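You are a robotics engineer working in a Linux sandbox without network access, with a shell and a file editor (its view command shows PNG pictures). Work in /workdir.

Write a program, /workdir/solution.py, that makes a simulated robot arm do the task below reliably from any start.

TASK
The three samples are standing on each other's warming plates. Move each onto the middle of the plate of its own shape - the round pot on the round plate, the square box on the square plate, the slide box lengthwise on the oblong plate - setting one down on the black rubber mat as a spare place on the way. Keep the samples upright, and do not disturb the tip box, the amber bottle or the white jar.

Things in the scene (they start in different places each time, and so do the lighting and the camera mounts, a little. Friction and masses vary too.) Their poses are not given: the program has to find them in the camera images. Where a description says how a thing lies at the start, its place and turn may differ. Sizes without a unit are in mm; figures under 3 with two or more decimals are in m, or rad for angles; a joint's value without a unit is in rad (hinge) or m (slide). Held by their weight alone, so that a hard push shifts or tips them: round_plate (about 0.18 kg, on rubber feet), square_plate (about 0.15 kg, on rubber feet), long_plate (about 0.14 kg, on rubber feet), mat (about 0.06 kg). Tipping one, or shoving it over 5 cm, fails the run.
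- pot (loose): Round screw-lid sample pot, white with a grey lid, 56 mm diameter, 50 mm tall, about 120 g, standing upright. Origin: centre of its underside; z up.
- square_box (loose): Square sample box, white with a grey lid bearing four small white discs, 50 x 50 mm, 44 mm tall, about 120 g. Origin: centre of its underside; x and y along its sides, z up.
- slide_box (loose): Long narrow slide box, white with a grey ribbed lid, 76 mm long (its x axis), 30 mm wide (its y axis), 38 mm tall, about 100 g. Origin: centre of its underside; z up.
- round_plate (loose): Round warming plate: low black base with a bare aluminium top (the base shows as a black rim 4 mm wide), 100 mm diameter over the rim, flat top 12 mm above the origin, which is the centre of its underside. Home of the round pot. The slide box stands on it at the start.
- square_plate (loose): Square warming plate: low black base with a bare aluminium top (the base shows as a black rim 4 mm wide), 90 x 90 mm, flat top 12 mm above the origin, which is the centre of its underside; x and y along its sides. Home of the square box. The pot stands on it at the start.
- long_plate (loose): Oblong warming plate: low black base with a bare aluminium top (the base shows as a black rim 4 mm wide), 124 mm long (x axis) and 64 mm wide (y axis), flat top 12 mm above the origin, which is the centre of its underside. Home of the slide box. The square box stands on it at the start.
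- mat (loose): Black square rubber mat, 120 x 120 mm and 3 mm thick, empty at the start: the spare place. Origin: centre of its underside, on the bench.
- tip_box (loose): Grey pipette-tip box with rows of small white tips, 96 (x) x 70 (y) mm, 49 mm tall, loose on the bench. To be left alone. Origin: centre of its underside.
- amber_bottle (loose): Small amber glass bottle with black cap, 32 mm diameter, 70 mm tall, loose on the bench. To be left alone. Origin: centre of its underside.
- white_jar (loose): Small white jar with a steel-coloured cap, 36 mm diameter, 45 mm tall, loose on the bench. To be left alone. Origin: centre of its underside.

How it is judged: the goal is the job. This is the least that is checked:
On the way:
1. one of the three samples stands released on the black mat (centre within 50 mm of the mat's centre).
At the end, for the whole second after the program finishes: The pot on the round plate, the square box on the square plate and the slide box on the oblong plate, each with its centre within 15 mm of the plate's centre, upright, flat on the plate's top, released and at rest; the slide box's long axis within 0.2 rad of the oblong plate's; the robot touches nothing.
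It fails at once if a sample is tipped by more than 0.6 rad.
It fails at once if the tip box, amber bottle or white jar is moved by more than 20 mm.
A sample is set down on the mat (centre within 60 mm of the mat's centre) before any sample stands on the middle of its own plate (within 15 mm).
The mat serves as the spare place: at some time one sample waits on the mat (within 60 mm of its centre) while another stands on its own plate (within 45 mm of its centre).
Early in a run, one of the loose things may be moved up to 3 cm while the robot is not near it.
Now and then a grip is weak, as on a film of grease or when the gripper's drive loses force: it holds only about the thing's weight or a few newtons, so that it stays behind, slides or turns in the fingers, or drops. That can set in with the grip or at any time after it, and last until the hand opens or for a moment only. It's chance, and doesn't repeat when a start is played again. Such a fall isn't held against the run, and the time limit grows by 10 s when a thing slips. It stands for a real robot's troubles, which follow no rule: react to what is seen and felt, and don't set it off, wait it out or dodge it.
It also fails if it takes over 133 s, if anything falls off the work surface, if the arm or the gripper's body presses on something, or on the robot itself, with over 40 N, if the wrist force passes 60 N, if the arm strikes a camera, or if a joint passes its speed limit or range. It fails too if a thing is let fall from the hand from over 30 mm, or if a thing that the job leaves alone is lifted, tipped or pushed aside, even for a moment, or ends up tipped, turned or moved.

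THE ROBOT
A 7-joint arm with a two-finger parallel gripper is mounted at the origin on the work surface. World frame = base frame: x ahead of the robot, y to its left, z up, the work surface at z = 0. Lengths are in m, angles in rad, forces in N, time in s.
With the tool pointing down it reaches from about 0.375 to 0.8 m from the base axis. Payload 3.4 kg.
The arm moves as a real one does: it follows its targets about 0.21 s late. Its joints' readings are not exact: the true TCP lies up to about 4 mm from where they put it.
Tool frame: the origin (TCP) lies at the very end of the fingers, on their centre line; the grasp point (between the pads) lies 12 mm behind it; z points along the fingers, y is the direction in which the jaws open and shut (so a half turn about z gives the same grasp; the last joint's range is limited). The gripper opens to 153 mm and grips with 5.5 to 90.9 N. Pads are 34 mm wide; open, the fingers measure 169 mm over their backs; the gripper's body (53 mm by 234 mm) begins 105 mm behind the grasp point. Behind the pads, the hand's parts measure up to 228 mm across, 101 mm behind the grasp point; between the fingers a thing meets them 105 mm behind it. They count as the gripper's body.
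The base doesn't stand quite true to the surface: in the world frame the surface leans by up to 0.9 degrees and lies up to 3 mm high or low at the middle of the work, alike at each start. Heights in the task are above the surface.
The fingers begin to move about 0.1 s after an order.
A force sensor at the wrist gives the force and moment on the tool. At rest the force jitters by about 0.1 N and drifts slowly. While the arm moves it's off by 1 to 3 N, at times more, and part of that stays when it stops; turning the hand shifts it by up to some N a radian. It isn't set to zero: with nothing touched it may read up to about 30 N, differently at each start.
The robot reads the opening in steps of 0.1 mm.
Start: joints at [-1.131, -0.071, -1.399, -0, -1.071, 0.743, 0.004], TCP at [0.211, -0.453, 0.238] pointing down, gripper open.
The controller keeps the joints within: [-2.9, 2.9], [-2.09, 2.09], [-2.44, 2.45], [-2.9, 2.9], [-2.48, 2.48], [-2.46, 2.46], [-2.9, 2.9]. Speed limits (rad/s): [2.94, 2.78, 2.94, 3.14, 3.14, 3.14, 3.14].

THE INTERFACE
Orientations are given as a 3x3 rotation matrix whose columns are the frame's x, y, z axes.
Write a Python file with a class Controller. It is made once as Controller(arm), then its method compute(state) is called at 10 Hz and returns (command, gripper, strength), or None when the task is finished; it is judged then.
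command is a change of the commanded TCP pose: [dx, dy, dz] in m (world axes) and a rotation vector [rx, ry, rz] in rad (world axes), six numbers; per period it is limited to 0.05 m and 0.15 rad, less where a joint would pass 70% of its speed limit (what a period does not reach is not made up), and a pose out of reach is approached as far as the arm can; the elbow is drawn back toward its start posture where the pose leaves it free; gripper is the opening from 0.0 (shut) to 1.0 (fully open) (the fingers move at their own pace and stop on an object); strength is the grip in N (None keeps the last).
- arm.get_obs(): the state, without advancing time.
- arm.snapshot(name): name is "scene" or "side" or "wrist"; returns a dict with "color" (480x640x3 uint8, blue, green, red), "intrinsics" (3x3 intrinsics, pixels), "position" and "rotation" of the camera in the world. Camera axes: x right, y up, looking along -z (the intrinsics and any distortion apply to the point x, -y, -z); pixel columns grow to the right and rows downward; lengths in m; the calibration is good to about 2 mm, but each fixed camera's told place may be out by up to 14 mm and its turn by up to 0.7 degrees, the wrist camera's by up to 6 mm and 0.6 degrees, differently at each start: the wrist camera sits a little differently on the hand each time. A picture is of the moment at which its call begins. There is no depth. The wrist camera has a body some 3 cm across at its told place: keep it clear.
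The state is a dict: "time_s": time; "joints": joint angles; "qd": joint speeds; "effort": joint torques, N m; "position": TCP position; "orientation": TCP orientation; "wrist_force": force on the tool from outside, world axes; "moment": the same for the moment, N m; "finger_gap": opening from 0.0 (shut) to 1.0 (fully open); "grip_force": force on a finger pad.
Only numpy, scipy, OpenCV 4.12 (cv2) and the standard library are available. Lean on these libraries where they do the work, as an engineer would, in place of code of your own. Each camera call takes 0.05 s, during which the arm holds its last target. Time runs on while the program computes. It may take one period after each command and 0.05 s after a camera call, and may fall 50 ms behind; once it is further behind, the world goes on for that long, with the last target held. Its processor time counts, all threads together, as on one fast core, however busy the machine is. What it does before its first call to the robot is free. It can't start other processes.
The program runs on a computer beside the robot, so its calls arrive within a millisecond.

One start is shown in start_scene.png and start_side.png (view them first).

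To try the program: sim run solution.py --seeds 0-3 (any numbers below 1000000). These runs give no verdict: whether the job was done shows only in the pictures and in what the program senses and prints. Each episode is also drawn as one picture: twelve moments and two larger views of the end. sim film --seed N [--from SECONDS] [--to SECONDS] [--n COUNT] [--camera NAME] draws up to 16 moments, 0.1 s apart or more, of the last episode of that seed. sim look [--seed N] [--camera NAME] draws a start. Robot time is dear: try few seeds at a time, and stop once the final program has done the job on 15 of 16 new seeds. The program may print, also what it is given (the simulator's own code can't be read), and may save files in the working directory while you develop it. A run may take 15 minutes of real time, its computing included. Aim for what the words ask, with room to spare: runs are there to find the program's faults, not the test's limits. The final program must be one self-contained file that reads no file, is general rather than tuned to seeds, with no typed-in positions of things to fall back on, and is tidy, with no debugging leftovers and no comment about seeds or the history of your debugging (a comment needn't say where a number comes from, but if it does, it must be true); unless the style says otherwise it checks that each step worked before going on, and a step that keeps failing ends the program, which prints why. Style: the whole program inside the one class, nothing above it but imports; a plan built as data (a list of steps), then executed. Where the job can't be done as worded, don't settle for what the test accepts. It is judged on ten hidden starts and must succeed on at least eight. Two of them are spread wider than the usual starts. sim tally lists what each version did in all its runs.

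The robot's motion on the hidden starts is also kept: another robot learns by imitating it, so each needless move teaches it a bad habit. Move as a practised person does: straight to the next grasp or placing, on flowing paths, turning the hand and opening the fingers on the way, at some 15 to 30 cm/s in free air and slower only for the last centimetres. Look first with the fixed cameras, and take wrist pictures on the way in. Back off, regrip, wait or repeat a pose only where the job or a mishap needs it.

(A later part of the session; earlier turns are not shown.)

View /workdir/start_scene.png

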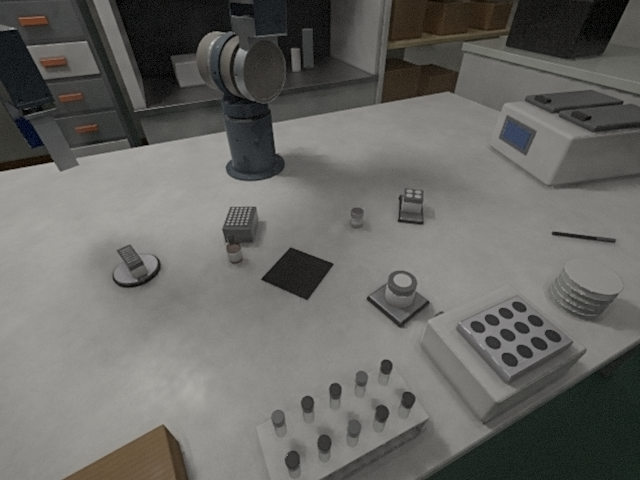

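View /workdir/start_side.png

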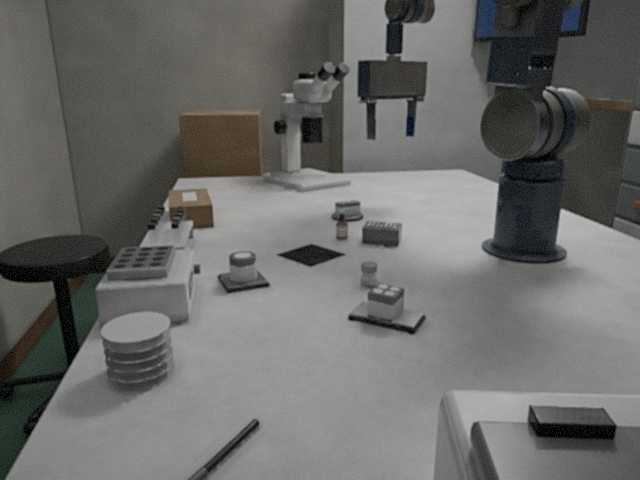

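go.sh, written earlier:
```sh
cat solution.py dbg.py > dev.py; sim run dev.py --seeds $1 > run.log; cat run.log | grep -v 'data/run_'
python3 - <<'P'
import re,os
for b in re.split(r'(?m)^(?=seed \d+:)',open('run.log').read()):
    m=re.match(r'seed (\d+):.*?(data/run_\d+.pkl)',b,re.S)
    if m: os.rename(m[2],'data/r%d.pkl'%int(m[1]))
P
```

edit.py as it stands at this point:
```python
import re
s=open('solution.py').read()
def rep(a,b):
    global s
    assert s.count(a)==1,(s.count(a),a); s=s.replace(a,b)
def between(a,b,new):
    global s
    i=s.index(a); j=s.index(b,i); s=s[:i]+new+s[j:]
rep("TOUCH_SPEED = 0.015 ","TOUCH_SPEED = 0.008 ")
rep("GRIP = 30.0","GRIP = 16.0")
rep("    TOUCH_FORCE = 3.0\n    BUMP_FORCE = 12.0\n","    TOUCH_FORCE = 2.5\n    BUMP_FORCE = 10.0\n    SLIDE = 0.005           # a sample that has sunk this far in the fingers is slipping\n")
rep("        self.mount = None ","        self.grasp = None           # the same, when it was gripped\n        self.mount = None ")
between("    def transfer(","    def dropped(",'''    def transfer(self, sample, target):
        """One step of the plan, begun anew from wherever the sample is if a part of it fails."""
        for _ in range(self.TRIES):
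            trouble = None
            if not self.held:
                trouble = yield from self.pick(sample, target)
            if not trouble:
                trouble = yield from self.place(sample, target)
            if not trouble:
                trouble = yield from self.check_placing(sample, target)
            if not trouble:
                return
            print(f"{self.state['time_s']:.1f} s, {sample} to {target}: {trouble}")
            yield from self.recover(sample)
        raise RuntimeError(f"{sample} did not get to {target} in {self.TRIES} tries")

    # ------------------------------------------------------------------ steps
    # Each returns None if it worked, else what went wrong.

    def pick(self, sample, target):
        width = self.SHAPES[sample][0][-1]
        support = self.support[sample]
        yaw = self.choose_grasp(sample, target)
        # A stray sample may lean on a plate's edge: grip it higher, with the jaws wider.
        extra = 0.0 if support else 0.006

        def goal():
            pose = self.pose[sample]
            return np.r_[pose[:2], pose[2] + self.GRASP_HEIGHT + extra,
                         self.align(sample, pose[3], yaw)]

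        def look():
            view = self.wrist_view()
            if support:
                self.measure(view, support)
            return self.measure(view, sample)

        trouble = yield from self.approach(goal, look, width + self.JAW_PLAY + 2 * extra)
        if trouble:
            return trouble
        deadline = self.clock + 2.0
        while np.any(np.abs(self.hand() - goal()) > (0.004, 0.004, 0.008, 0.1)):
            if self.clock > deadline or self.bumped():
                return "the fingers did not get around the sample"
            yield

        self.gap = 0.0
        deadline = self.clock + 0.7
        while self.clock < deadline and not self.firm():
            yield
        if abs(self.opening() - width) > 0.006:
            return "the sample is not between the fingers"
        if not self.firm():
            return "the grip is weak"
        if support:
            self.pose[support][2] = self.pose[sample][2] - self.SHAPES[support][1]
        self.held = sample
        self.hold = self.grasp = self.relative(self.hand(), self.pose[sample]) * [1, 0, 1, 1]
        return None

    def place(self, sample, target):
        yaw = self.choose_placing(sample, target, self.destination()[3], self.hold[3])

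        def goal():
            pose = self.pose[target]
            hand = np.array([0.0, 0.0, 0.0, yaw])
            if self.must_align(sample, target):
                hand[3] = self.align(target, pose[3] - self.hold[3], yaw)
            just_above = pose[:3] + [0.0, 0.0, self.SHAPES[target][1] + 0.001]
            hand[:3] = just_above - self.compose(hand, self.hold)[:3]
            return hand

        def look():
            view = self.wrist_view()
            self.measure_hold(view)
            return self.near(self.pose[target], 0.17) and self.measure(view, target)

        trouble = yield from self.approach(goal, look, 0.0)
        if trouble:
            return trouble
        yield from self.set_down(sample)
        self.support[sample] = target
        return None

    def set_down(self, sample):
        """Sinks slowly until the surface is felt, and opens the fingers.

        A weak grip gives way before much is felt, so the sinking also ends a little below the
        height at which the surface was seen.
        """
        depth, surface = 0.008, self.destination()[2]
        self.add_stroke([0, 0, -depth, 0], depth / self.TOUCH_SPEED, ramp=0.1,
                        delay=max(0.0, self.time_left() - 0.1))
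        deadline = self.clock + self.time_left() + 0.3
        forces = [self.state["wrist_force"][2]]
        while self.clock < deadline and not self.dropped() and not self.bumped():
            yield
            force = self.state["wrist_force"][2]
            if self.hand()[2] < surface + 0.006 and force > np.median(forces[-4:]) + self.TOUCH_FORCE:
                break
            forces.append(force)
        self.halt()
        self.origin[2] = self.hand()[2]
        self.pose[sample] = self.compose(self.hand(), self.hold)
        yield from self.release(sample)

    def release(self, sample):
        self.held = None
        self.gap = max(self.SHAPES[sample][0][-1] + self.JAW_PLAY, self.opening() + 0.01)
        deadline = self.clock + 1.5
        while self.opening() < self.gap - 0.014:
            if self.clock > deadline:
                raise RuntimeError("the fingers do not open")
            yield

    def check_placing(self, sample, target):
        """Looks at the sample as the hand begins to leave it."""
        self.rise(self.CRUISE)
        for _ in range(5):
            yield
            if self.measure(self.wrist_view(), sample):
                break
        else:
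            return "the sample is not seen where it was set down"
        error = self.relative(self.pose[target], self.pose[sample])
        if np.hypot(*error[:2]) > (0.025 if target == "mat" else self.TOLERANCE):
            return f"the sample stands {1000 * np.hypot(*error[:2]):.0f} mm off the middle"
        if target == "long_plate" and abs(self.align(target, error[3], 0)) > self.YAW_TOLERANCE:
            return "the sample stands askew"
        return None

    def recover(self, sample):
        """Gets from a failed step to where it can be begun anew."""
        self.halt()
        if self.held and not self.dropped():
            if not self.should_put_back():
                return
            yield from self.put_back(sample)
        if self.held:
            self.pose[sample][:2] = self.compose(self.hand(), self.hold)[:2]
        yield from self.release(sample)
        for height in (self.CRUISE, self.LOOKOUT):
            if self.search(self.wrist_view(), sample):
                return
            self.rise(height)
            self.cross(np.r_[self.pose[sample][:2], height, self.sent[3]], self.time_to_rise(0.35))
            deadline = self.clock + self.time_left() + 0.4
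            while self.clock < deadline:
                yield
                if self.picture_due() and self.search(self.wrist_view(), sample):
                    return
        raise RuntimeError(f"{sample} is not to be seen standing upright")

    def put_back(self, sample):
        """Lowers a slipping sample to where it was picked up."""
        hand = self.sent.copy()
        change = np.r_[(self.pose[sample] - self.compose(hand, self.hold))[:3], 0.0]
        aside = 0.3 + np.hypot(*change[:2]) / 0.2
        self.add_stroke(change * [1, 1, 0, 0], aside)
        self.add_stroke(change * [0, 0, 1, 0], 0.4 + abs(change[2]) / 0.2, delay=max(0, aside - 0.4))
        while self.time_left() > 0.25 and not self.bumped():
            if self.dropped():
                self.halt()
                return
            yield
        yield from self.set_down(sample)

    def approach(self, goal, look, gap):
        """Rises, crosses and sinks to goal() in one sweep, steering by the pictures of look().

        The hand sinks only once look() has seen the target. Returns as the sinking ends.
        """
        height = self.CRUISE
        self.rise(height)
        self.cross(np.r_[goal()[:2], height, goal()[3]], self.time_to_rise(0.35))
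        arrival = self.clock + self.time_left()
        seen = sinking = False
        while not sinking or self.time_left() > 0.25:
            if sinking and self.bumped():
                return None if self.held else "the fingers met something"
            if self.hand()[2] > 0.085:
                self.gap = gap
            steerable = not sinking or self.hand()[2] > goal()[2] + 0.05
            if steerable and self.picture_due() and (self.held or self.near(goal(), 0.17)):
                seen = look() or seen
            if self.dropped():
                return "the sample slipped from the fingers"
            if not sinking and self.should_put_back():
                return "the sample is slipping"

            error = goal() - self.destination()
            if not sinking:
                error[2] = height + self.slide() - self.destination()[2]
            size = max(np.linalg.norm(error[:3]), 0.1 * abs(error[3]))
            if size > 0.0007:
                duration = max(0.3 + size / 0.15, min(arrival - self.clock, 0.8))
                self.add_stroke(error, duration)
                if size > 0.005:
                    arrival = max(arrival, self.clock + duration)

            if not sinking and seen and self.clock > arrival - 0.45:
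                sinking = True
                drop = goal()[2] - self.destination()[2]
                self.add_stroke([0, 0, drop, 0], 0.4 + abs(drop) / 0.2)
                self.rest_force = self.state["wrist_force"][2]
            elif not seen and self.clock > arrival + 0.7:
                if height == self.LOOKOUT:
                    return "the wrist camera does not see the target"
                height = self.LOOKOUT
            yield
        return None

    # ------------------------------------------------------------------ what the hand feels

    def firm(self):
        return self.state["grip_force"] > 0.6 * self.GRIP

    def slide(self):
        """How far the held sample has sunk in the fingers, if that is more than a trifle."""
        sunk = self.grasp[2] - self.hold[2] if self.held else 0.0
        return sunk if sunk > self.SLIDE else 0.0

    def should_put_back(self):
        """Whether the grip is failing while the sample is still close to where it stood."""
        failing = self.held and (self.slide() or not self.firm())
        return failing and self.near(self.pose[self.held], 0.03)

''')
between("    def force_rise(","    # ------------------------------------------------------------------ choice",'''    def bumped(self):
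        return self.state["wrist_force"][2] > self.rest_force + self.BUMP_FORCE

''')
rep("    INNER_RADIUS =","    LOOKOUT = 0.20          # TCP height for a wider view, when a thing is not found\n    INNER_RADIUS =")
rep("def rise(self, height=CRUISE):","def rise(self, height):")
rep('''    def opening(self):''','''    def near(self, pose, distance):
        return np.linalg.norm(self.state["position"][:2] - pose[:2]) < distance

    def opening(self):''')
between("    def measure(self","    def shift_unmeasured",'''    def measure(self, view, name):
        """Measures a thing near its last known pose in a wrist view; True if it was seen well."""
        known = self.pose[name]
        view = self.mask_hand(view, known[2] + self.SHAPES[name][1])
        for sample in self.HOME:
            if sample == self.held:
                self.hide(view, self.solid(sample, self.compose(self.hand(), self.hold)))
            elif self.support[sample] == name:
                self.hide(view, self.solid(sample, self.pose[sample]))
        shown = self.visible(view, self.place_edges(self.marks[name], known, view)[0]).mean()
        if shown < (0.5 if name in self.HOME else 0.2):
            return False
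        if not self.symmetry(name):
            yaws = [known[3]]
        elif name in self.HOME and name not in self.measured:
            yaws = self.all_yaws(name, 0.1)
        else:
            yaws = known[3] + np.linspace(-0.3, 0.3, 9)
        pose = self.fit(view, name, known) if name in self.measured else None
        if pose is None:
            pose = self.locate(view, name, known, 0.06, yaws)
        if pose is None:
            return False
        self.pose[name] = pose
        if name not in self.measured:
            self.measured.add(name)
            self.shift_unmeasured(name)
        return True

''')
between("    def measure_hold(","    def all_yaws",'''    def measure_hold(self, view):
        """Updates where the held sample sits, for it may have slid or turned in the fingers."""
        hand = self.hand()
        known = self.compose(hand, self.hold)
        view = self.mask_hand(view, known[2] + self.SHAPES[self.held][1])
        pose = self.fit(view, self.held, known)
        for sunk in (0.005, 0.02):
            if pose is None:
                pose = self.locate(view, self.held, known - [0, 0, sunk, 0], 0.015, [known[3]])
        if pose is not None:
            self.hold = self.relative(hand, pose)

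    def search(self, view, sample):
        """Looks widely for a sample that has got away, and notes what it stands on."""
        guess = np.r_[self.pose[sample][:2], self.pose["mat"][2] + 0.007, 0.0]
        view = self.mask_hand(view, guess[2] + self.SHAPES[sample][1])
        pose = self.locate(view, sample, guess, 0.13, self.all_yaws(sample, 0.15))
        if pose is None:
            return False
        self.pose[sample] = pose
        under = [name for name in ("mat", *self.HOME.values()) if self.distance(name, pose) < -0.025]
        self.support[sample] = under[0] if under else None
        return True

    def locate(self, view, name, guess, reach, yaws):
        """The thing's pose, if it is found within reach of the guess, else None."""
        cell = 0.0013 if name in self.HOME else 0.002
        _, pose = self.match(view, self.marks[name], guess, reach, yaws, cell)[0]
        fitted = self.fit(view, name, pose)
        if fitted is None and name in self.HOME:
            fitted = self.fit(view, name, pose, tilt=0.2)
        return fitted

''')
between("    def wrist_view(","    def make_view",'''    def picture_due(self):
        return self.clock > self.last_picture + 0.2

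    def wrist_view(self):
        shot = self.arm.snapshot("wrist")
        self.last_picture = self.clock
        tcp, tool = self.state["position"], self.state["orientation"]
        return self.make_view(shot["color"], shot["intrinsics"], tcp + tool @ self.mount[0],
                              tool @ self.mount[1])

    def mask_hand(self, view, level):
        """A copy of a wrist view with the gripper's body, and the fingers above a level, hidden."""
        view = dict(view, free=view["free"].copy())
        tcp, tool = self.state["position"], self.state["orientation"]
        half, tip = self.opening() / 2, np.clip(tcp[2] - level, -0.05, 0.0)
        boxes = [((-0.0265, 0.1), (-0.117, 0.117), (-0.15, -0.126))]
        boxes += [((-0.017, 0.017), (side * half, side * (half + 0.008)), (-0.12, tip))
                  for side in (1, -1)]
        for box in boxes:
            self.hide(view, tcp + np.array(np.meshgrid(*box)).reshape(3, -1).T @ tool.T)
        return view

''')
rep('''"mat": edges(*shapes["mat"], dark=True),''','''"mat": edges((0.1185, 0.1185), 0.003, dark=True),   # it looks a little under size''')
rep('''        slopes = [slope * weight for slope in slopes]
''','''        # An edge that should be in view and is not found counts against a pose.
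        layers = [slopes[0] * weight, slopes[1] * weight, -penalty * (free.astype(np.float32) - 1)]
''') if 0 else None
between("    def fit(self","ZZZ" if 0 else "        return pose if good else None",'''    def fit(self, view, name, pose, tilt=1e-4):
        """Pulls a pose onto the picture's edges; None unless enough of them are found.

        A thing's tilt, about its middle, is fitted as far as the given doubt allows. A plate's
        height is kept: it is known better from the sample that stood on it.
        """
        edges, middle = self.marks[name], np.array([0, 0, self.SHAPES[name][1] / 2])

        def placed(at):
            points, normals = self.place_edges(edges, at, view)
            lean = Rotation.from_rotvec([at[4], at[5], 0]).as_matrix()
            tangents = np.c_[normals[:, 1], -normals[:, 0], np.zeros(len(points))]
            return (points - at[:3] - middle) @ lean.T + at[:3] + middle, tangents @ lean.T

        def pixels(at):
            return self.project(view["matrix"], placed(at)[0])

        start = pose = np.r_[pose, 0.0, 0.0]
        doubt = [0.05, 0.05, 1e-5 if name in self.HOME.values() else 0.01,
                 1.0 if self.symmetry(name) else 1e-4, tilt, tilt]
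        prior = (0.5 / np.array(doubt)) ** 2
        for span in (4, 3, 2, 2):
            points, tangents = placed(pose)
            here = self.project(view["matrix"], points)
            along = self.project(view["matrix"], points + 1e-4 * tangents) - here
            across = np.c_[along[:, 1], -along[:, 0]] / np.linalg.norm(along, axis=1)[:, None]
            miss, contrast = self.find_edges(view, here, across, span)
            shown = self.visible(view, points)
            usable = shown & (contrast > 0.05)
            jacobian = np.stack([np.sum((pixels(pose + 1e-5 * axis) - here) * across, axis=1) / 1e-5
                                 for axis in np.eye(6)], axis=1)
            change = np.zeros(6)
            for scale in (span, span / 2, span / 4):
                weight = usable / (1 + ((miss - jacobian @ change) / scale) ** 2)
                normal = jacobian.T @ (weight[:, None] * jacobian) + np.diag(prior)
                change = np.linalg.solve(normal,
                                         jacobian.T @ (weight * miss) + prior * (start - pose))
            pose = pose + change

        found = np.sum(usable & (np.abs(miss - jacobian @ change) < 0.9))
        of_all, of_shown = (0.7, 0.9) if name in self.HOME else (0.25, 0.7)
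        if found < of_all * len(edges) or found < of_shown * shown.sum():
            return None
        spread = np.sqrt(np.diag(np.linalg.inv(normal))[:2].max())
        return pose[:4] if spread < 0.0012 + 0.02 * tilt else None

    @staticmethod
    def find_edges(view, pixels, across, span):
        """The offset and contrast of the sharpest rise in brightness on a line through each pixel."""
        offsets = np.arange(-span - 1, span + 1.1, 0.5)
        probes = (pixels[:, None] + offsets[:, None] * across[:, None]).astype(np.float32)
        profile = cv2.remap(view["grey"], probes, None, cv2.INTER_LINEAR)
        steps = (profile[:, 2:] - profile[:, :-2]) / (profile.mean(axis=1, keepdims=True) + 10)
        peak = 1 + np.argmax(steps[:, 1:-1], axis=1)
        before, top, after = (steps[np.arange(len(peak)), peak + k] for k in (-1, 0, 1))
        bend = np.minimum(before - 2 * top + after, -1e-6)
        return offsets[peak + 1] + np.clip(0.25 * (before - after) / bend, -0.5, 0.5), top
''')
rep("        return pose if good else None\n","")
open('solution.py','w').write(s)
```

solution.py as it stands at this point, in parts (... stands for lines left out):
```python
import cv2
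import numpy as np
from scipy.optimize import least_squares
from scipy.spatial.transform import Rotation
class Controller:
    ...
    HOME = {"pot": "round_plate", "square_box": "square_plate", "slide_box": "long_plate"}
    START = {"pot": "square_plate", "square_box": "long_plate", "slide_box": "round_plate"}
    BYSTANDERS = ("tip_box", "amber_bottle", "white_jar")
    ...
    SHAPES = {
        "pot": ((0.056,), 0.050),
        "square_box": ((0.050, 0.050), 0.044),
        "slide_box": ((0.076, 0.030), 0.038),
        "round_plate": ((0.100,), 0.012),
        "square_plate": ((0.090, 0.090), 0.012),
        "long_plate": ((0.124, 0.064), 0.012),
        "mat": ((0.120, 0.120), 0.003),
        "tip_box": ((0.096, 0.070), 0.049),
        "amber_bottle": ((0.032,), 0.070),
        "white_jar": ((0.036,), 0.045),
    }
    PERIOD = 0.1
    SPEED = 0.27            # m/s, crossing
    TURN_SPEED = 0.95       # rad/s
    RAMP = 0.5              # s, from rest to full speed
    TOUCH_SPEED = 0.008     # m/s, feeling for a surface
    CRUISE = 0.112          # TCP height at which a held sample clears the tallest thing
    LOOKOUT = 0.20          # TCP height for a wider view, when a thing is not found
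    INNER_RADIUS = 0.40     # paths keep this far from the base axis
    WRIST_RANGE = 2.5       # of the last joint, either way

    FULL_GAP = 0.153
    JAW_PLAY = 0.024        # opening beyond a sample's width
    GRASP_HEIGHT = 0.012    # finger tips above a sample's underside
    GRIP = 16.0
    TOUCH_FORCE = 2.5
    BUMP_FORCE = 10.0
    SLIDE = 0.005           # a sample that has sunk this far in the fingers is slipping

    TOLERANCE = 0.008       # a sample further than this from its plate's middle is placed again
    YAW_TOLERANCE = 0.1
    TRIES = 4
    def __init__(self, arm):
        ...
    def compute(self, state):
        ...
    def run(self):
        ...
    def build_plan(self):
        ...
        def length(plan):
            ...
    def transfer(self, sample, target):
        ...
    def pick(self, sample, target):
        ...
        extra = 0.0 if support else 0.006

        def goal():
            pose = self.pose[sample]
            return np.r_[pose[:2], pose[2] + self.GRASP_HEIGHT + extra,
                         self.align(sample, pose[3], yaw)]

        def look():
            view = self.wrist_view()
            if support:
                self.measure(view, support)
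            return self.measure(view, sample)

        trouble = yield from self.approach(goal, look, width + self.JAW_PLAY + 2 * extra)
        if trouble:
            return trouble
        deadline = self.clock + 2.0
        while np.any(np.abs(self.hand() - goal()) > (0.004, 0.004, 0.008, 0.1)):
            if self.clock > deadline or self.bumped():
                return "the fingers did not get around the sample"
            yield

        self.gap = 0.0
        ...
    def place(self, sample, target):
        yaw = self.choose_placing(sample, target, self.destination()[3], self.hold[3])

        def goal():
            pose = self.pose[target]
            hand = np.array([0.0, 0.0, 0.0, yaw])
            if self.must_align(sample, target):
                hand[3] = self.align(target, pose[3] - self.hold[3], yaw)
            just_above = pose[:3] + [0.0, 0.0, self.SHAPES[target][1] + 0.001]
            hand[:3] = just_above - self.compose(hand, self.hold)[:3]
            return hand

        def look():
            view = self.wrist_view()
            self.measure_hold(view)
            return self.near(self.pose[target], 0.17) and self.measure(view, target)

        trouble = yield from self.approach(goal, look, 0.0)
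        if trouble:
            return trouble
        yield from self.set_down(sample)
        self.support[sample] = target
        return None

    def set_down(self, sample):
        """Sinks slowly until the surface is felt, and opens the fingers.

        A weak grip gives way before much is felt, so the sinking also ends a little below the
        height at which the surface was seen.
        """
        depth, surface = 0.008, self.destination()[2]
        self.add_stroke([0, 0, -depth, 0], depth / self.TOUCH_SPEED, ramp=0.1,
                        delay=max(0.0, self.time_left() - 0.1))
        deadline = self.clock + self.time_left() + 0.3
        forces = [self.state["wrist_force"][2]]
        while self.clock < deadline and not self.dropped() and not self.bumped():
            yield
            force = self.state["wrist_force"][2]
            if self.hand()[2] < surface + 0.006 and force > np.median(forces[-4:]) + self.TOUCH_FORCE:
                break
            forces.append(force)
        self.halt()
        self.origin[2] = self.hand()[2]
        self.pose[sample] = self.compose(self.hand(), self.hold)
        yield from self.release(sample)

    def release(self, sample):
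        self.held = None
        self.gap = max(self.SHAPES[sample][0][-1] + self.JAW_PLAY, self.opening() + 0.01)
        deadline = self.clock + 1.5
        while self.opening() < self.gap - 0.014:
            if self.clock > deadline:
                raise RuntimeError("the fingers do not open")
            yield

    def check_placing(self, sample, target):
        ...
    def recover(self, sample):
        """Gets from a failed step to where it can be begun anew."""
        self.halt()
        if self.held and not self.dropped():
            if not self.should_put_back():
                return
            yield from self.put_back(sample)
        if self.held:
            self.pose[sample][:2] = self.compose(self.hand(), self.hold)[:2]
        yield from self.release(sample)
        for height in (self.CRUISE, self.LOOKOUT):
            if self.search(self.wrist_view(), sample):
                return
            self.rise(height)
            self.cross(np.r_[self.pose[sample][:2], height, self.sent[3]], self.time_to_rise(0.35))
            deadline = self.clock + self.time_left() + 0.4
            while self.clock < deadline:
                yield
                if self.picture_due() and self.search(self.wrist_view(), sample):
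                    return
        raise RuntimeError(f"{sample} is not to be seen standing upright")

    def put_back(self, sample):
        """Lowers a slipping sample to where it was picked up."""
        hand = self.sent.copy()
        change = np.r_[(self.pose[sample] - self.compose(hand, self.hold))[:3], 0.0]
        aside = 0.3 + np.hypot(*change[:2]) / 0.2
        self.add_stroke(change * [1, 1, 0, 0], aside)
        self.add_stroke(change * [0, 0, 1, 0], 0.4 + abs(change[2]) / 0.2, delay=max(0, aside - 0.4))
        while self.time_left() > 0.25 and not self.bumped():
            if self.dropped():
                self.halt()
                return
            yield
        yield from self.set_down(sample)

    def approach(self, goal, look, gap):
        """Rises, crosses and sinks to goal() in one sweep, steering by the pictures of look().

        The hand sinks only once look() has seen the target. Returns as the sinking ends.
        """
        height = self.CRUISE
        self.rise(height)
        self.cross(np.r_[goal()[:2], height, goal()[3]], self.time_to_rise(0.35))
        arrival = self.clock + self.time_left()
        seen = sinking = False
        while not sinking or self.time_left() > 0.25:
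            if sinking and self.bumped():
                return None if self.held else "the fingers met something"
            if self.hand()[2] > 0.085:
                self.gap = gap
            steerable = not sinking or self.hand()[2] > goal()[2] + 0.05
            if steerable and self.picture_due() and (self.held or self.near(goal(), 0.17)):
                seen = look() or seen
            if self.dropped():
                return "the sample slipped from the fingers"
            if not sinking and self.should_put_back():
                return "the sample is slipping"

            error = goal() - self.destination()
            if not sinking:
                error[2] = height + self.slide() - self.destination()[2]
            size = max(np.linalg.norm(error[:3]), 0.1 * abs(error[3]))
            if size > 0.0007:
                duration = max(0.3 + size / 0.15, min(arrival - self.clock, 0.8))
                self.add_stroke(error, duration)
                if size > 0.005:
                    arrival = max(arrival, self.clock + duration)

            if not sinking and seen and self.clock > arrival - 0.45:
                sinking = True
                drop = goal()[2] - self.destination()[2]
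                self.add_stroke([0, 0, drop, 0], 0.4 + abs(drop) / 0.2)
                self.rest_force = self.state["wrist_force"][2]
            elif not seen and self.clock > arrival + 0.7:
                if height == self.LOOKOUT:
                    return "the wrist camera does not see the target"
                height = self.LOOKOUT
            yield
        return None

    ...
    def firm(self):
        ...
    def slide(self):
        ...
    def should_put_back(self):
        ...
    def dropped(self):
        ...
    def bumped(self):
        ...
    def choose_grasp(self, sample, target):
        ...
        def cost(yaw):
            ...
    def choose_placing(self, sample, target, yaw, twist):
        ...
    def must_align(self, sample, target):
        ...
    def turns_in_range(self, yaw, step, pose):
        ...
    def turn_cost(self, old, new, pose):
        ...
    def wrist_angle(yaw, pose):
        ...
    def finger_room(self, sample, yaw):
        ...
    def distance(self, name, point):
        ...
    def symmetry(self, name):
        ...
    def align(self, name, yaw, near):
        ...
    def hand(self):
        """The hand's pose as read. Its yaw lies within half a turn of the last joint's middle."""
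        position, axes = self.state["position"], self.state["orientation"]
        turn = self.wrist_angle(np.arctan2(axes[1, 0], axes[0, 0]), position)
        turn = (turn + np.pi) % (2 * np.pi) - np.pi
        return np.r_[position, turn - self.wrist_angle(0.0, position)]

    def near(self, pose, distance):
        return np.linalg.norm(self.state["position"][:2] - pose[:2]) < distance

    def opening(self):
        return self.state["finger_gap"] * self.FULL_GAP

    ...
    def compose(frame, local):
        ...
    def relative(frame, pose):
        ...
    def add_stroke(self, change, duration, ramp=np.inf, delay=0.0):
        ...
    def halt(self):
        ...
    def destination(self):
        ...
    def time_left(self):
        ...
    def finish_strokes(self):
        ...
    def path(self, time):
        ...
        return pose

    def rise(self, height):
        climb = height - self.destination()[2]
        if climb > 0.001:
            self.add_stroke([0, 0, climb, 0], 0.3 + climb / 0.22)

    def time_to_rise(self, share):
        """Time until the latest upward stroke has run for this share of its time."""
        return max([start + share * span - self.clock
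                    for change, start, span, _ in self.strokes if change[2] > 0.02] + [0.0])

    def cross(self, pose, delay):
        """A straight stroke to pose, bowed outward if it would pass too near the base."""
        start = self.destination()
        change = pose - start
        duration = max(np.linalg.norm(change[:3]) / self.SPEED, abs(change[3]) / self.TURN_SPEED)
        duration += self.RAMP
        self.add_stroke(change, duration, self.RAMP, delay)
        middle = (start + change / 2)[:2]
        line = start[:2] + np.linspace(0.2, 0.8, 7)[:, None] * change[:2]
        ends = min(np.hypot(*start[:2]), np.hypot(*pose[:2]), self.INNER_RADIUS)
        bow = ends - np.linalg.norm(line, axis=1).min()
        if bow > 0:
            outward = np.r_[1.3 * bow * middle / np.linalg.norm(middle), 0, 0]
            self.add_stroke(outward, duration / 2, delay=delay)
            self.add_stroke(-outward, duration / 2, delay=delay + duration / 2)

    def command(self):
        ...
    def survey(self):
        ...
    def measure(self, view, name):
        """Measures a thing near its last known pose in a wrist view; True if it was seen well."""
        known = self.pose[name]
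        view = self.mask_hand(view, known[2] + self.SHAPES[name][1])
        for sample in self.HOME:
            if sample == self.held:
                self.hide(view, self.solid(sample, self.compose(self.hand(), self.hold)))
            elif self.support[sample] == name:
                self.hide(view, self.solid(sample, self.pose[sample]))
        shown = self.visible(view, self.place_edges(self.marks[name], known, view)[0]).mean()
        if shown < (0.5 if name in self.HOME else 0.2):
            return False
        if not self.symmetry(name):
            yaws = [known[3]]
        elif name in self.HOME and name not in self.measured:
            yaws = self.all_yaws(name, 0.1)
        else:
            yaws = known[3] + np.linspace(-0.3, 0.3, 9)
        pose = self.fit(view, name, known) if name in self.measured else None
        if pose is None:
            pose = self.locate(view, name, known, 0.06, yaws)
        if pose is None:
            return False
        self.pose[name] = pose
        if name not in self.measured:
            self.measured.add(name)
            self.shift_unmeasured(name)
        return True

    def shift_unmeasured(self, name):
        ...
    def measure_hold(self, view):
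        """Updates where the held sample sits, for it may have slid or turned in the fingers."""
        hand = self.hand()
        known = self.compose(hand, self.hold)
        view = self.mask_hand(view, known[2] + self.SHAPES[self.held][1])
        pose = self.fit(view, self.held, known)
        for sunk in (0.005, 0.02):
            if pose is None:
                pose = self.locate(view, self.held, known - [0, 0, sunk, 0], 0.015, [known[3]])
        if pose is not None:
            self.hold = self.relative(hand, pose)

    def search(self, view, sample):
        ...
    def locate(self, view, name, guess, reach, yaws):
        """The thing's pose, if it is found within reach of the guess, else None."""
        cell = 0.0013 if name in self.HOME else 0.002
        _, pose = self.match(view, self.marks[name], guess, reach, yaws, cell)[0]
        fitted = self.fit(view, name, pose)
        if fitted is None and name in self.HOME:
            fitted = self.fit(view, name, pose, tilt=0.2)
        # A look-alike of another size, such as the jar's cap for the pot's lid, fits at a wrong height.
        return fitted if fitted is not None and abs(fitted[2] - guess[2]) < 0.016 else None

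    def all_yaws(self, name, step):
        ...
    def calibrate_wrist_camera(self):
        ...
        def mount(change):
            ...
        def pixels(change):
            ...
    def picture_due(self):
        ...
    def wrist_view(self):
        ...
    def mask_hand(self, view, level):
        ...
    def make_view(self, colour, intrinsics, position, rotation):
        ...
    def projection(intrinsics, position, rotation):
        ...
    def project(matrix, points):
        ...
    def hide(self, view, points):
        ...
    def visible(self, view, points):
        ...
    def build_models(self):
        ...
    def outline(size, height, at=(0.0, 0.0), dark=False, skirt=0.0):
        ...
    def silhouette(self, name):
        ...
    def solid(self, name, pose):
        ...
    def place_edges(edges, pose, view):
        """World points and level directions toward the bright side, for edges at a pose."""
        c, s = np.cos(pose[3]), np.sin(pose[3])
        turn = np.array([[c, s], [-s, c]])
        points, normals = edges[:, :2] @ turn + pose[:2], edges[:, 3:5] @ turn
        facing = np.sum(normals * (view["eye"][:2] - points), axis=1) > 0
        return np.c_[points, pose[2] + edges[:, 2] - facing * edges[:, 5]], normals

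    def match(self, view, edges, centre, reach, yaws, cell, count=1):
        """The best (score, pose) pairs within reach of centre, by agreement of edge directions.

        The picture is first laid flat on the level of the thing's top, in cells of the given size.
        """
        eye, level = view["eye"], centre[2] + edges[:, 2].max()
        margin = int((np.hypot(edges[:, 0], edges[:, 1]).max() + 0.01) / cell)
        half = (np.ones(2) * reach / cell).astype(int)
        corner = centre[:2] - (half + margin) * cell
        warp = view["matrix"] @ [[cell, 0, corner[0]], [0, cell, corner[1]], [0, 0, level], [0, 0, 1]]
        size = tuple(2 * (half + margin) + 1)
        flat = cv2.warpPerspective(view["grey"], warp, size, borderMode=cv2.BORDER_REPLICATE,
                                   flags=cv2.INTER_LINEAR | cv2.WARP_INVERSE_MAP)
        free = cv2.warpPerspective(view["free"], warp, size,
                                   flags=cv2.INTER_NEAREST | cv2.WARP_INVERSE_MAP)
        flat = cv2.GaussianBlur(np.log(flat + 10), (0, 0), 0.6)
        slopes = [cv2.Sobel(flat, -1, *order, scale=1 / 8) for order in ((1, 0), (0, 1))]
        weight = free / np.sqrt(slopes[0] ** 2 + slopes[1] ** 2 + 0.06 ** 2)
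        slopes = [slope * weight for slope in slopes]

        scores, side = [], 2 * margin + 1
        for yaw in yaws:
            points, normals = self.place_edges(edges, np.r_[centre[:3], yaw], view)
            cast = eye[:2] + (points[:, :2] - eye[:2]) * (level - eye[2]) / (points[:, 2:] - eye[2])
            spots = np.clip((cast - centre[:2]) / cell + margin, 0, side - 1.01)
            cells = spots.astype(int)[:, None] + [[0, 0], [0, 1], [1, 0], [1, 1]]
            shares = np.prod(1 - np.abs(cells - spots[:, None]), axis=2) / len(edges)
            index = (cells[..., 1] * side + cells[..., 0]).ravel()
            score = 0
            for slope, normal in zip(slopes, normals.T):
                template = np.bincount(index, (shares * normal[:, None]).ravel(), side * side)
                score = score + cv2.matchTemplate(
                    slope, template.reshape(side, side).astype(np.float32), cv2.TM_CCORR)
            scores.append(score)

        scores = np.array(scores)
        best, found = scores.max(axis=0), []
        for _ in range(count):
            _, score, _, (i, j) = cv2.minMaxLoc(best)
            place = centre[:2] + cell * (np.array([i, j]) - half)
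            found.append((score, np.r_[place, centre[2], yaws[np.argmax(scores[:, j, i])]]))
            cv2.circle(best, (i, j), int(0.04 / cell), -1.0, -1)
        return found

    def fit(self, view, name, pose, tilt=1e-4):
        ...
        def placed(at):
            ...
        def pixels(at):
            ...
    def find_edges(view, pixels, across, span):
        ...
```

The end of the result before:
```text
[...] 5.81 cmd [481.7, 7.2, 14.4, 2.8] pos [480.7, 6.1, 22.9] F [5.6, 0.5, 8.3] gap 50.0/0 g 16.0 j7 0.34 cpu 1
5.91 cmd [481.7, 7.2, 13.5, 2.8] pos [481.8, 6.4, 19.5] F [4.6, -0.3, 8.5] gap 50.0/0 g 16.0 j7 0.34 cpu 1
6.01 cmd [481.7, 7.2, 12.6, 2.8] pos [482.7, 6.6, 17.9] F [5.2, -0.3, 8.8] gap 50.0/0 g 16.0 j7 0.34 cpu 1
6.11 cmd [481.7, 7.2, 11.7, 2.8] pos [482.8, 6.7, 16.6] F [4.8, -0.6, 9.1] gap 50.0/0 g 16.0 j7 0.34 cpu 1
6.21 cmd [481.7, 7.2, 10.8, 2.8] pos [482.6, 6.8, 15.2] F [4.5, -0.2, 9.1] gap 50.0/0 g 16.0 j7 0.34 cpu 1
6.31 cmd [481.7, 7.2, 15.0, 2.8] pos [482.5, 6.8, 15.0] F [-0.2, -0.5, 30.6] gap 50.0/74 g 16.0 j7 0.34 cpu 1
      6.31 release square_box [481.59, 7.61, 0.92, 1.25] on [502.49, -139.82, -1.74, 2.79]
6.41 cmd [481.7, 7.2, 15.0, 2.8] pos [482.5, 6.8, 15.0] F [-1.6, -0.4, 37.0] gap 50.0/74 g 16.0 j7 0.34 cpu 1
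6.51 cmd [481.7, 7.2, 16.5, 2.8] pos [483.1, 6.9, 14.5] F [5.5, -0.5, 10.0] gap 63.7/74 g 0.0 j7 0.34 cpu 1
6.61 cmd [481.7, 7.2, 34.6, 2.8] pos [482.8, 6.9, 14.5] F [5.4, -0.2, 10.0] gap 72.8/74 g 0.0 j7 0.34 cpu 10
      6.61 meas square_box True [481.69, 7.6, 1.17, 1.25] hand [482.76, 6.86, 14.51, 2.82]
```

```bash
cd /workdir; cat > edit2.py <<'E'
exec(open('edit.py').read().split('rep("TOUCH_SPEED')[0])
rep("TOUCH_FORCE = 2.5","TOUCH_FORCE = 2.0")
rep('''        def look():
            view = self.wrist_view()
            if support:
                self.measure(view, support)
            return self.measure(view, sample)

        trouble = yield from self.approach(goal, look, width + self.JAW_PLAY + 2 * extra)
''','''        names = [support, sample] if support else [sample]
        trouble = yield from self.approach(goal, names, width + self.JAW_PLAY + 2 * extra)
''')
rep('''        def look():
            view = self.wrist_view()
            self.measure_hold(view)
            return self.near(self.pose[target], 0.17) and self.measure(view, target)

        trouble = yield from self.approach(goal, look, 0.0)
        if trouble:
            return trouble
        yield from self.set_down(sample)
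        self.support[sample] = target
''','''        trouble = yield from self.approach(goal, [target], 0.0)
        if trouble:
            return trouble
        yield from self.set_down(sample, self.top(target))
        self.support[sample] = target
''')
rep('''just_above = pose[:3] + [0.0, 0.0, self.SHAPES[target][1] + 0.001]''','''just_above = np.r_[pose[:2], self.top(target) + 0.001]''')
rep("def set_down(self, sample):","def set_down(self, sample, level):")
rep('''        depth, surface = 0.008, self.destination()[2]
''','''        depth = 0.008
''')
rep('''            if self.hand()[2] < surface + 0.006 and force > np.median(forces[-4:]) + self.TOUCH_FORCE:
''','''            close = self.held_pose()[2] < level + 0.006
            if close and force > np.median(forces[-4:]) + self.TOUCH_FORCE:
''')
rep('''        self.pose[sample] = self.compose(self.hand(), self.hold)
        yield from self.release(sample)
''','''        self.pose[sample] = self.held_pose()
        self.pose[sample][2] = level
        yield from self.release(sample)
''')
rep('''        self.gap = max(self.SHAPES[sample][0][-1] + self.JAW_PLAY, self.opening() + 0.01)
''','''        if not self.gap:
            self.gap = max(self.SHAPES[sample][0][-1], self.opening()) + self.JAW_PLAY
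''')
rep('''        if self.held:
            self.pose[sample][:2] = self.compose(self.hand(), self.hold)[:2]
        yield from self.release(sample)
''','''        elif self.bumped() and self.gap:
            self.rise(self.CRUISE)
            yield from self.finish_strokes()
        if self.held:
            self.pose[sample][:2] = self.held_pose()[:2]
        yield from self.release(sample)
''')
rep('''        yield from self.set_down(sample)

''','''        yield from self.set_down(sample, self.pose[sample][2])

''')
between("    def approach(","            error = goal() - self.destination()",'''    def approach(self, goal, names, gap):
        """Rises, crosses and sinks to goal() in one sweep, measuring the named things on the way.

        The hand sinks only once the last of them has been seen. Returns as the sinking ends.
        """
        height = self.CRUISE
        if np.all(np.abs(goal() - self.destination()) < (0.005, 0.005, self.CRUISE, 0.1)):
            height = self.destination()[2]      # a second grip on the spot
        self.rise(height)
        self.cross(np.r_[goal()[:2], height, goal()[3]])
        arrival = self.clock + self.time_left()
        seen = sinking = False
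        while not sinking or self.time_left() > 0.25:
            if sinking and self.bumped():
                return None if self.held else "the fingers met something"
            if self.hand()[2] > 0.085:
                self.gap = gap
            steering = self.near(goal(), 0.17) and (not sinking or self.hand()[2] > goal()[2] + 0.05)
            if self.picture_due() and (steering or self.held):
                view = self.wrist_view()
                if self.held:
                    self.measure_hold(view)
                if steering:
                    seen = [self.measure(view, name) for name in names][-1] or seen
            if self.dropped():
                return "the sample slipped from the fingers"
            if not sinking and self.should_put_back():
                return "the sample is slipping"

''')
rep('''                duration = max(0.3 + size / 0.15, min(arrival - self.clock, 0.8))
                self.add_stroke(error, duration)
                if size > 0.005:
                    arrival = max(arrival, self.clock + duration)
''','''                delay, brisk = self.time_to_clear(), 0.3 + size / 0.15
                self.add_stroke(error * [0, 0, 1, 0], brisk)
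                self.add_stroke(error * [1, 1, 0, 1], max(brisk, arrival - self.clock - delay),
                                delay=delay)
                if size > 0.005:
                    arrival = max(arrival, self.clock + delay + brisk)
''')
between("    def time_to_rise(","        start = self.destination()",'''    def time_to_clear(self):
        """Time until the hand has risen far enough to begin moving sideways."""
        return max([start + 0.35 * span - self.clock
                    for change, start, span, _ in self.strokes if change[2] > 0.02] + [0.0])

    def cross(self, pose):
        """A straight stroke to pose, bowed outward if it would pass too near the base."""
        delay = self.time_to_clear()
''')
rep("self.cross(np.r_[self.pose[sample][:2], height, self.sent[3]], self.time_to_rise(0.35))","self.cross(np.r_[self.pose[sample][:2], height, self.sent[3]])")
rep('''    def near(self''','''    def held_pose(self):
        return self.compose(self.hand(), self.hold)

    def top(self, name):
        return self.pose[name][2] + self.SHAPES[name][1]

    def near(self''')
rep("self.solid(sample, self.compose(self.hand(), self.hold))","self.solid(sample, self.held_pose())")
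rep("view = self.mask_hand(view, known[2] + self.SHAPES[name][1])","view = self.mask_hand(view, self.top(name))")
rep('''        hand = self.hand()
        known = self.compose(hand, self.hold)
''','''        known = self.held_pose()
''')
rep("self.hold = self.relative(hand, pose)","self.hold = self.relative(self.hand(), pose)")
rep("guess, reach, yaws, cell)[0]","guess, reach, yaws, cell, credit=0.3)[0]")
rep("yaws, cell, count=1):","yaws, cell, count=1, credit=0.0):")
rep('''in cells of the given size.
''','''in cells of the given size.
        An edge scores up to 1 if it is found, and the credit if it is hidden.
''')
rep('''        slopes = [slope * weight for slope in slopes]
''','''        layers = [slope * weight for slope in slopes]
        if credit:
            layers.append(1 - free.astype(np.float32))
''')
rep('''            for slope, normal in zip(slopes, normals.T):
                template = np.bincount(index, (shares * normal[:, None]).ravel(), side * side)
                score = score + cv2.matchTemplate(
                    slope, template''','''            for layer, value in zip(layers, (normals[:, :1], normals[:, 1:], credit)):
                template = np.bincount(index, (shares * value).ravel(), side * side)
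                score = score + cv2.matchTemplate(
                    layer, template''')
open('solution.py','w').write(s)
E
python3 edit2.py
cat > inj.py <<'E'

_B2 = Controller
class Controller(_B2):
    """dev only: lets the sample go for a moment, to exercise the recovery"""
    def __init__(s,arm):
        super().__init__(arm); s.rng=np.random.default_rng(time.time_ns()); s.done=set(); s.t_on=None; s.n=0
    def compute(s,st):
        r=super().compute(st)
        if r is None: return r
        key=(s.held,s.support.get(s.held))
        if s.held and key not in s.done and len(s.done)<4 and s.t_on is None and getattr(s,'last',None)!=s.held:
            s.done.add(key); s.last=s.held; s.t_on=st['time_s']+s.rng.choice([0.0,0.35,0.5,0.7,0.9,1.2,1.5]); s.n=s.rng.choice([1,2,3]); s.t0=st['time_s']
        if s.t_on is not None and not s.held: s.t_on=None
        if s.t_on is not None and st['time_s']>=s.t_on:
            s.E('INJECT'); print('  inject %.1f (+%.1f) %s z=%.3f'%(st['time_s'],st['time_s']-s.t0,s.held,st['position'][2])); s.n-=1
            if s.n==0: s.t_on=None
            return r[0],(s.SHAPES[s.held][0][-1]+0.003)/0.153,r[2]
        return r
E
sed -i 's/cat solution.py dbg.py >/cat solution.py dbg.py $2 >/' go.sh; bash go.sh 9-12 inj.py
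```

```text
seed 9: stopped at 36.25 s: the program stopped with an error, or used up its computing time (36.25 s, 0.6 s of it while the program computed)
  peaks (forces smoothed over 0.04 s; joint_speed as a share of its limit): {'wrist_N': 22.52, 'joint_speed': 0.29}
  printed:
    Traceback (most recent call last):
      File "/workdir/dev.py", line 933, in compute
        r=super().compute(st)
      File "/workdir/dev.py", line 924, in compute
    OSError: [Errno 27] File too large
    Plan: pot to mat; square_box to square_plate; slide_box to long_plate; pot to round_plate
      inject 4.5 (+0.9) pot z=0.113
      inject 4.6 (+1.0) pot z=0.115
      inject 4.8 (+1.1) pot z=0.116
    5.1 s, pot to mat: the sample slipped from the fingers
      10.2 placed pot on mat err [ 0.29 -0.95 -1.16 -0.13] touch dz 0.0
      inject 14.8 (+1.2) square_box z=0.114
      inject 14.9 (+1.4) square_box z=0.114
      inject 15.1 (+1.5) square_box z=0.115
    15.4 s, square_box to square_plate: the sample slipped from the fingers
      19.6 placed square_box on square_plate err [ 0.21 -1.57  0.1   0.  ] touch dz 0.0
      inject 23.4 (+0.4) slide_box z=0.034
      inject 23.5 (+0.5) slide_box z=0.052
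    23.6 s, slide_box to long_plate: the sample is slipping
      29.3 placed slide_box on long_plate err [-1.18 -0.62  0.94  0.  ] touch dz 0.0
      inject 32.9 (+1.5) pot z=0.112
      inject 33.0 (+1.6) pot z=0.112
      inject 33.1 (+1.8) pot z=0.112
    33.5 s, pot to round_plate: the sample slipped from the fingers
    Stopped: pot is not to be seen standing upright.
seed 10: ran (9.2 s, 0.35 s of it while the program computed)
  peaks (forces smoothed over 0.04 s; joint_speed as a share of its limit): {'wrist_N': 10.13, 'joint_speed': 0.19}
  printed:
    Plan: pot to mat; square_box to square_plate; slide_box to long_plate; pot to round_plate
      inject 4.7 (+0.9) pot z=0.112
    5.0 s, pot to mat: the sample slipped from the fingers
    Stopped: pot is not to be seen standing upright.
seed 11: ran (9.31 s, 0.46 s of it while the program computed)
  peaks (forces smoothed over 0.04 s; joint_speed as a share of its limit): {'wrist_N': 9.75, 'joint_speed': 0.22}
  printed:
    Plan: slide_box to mat; pot to round_plate; square_box to square_plate; slide_box to long_plate
      inject 4.7 (+1.2) slide_box z=0.116
      inject 4.8 (+1.4) slide_box z=0.116
    5.2 s, slide_box to mat: the sample slipped from the fingers
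    Stopped: slide_box is not to be seen standing upright.
seed 12: ran (10.29 s, 0.44 s of it while the program computed)
  peaks (forces smoothed over 0.04 s; joint_speed as a share of its limit): {'wrist_N': 9.62, 'joint_speed': 0.2}
  printed:
    Plan: pot to mat; square_box to square_plate; slide_box to long_plate; pot to round_plate
      inject 5.6 (+1.5) pot z=0.114
      inject 5.8 (+1.6) pot z=0.115
    6.1 s, pot to mat: the sample slipped from the fingers
    Stopped: pot is not to be seen standing upright.
seed 9 drawn, picture: /workdir/pics/film_42_9.png
seed 10 drawn, picture: /workdir/pics/film_42_10.png
seed 11 drawn, picture: /workdir/pics/film_42_11.png
seed 12 drawn, picture: /workdir/pics/film_42_12.png
4 run
```

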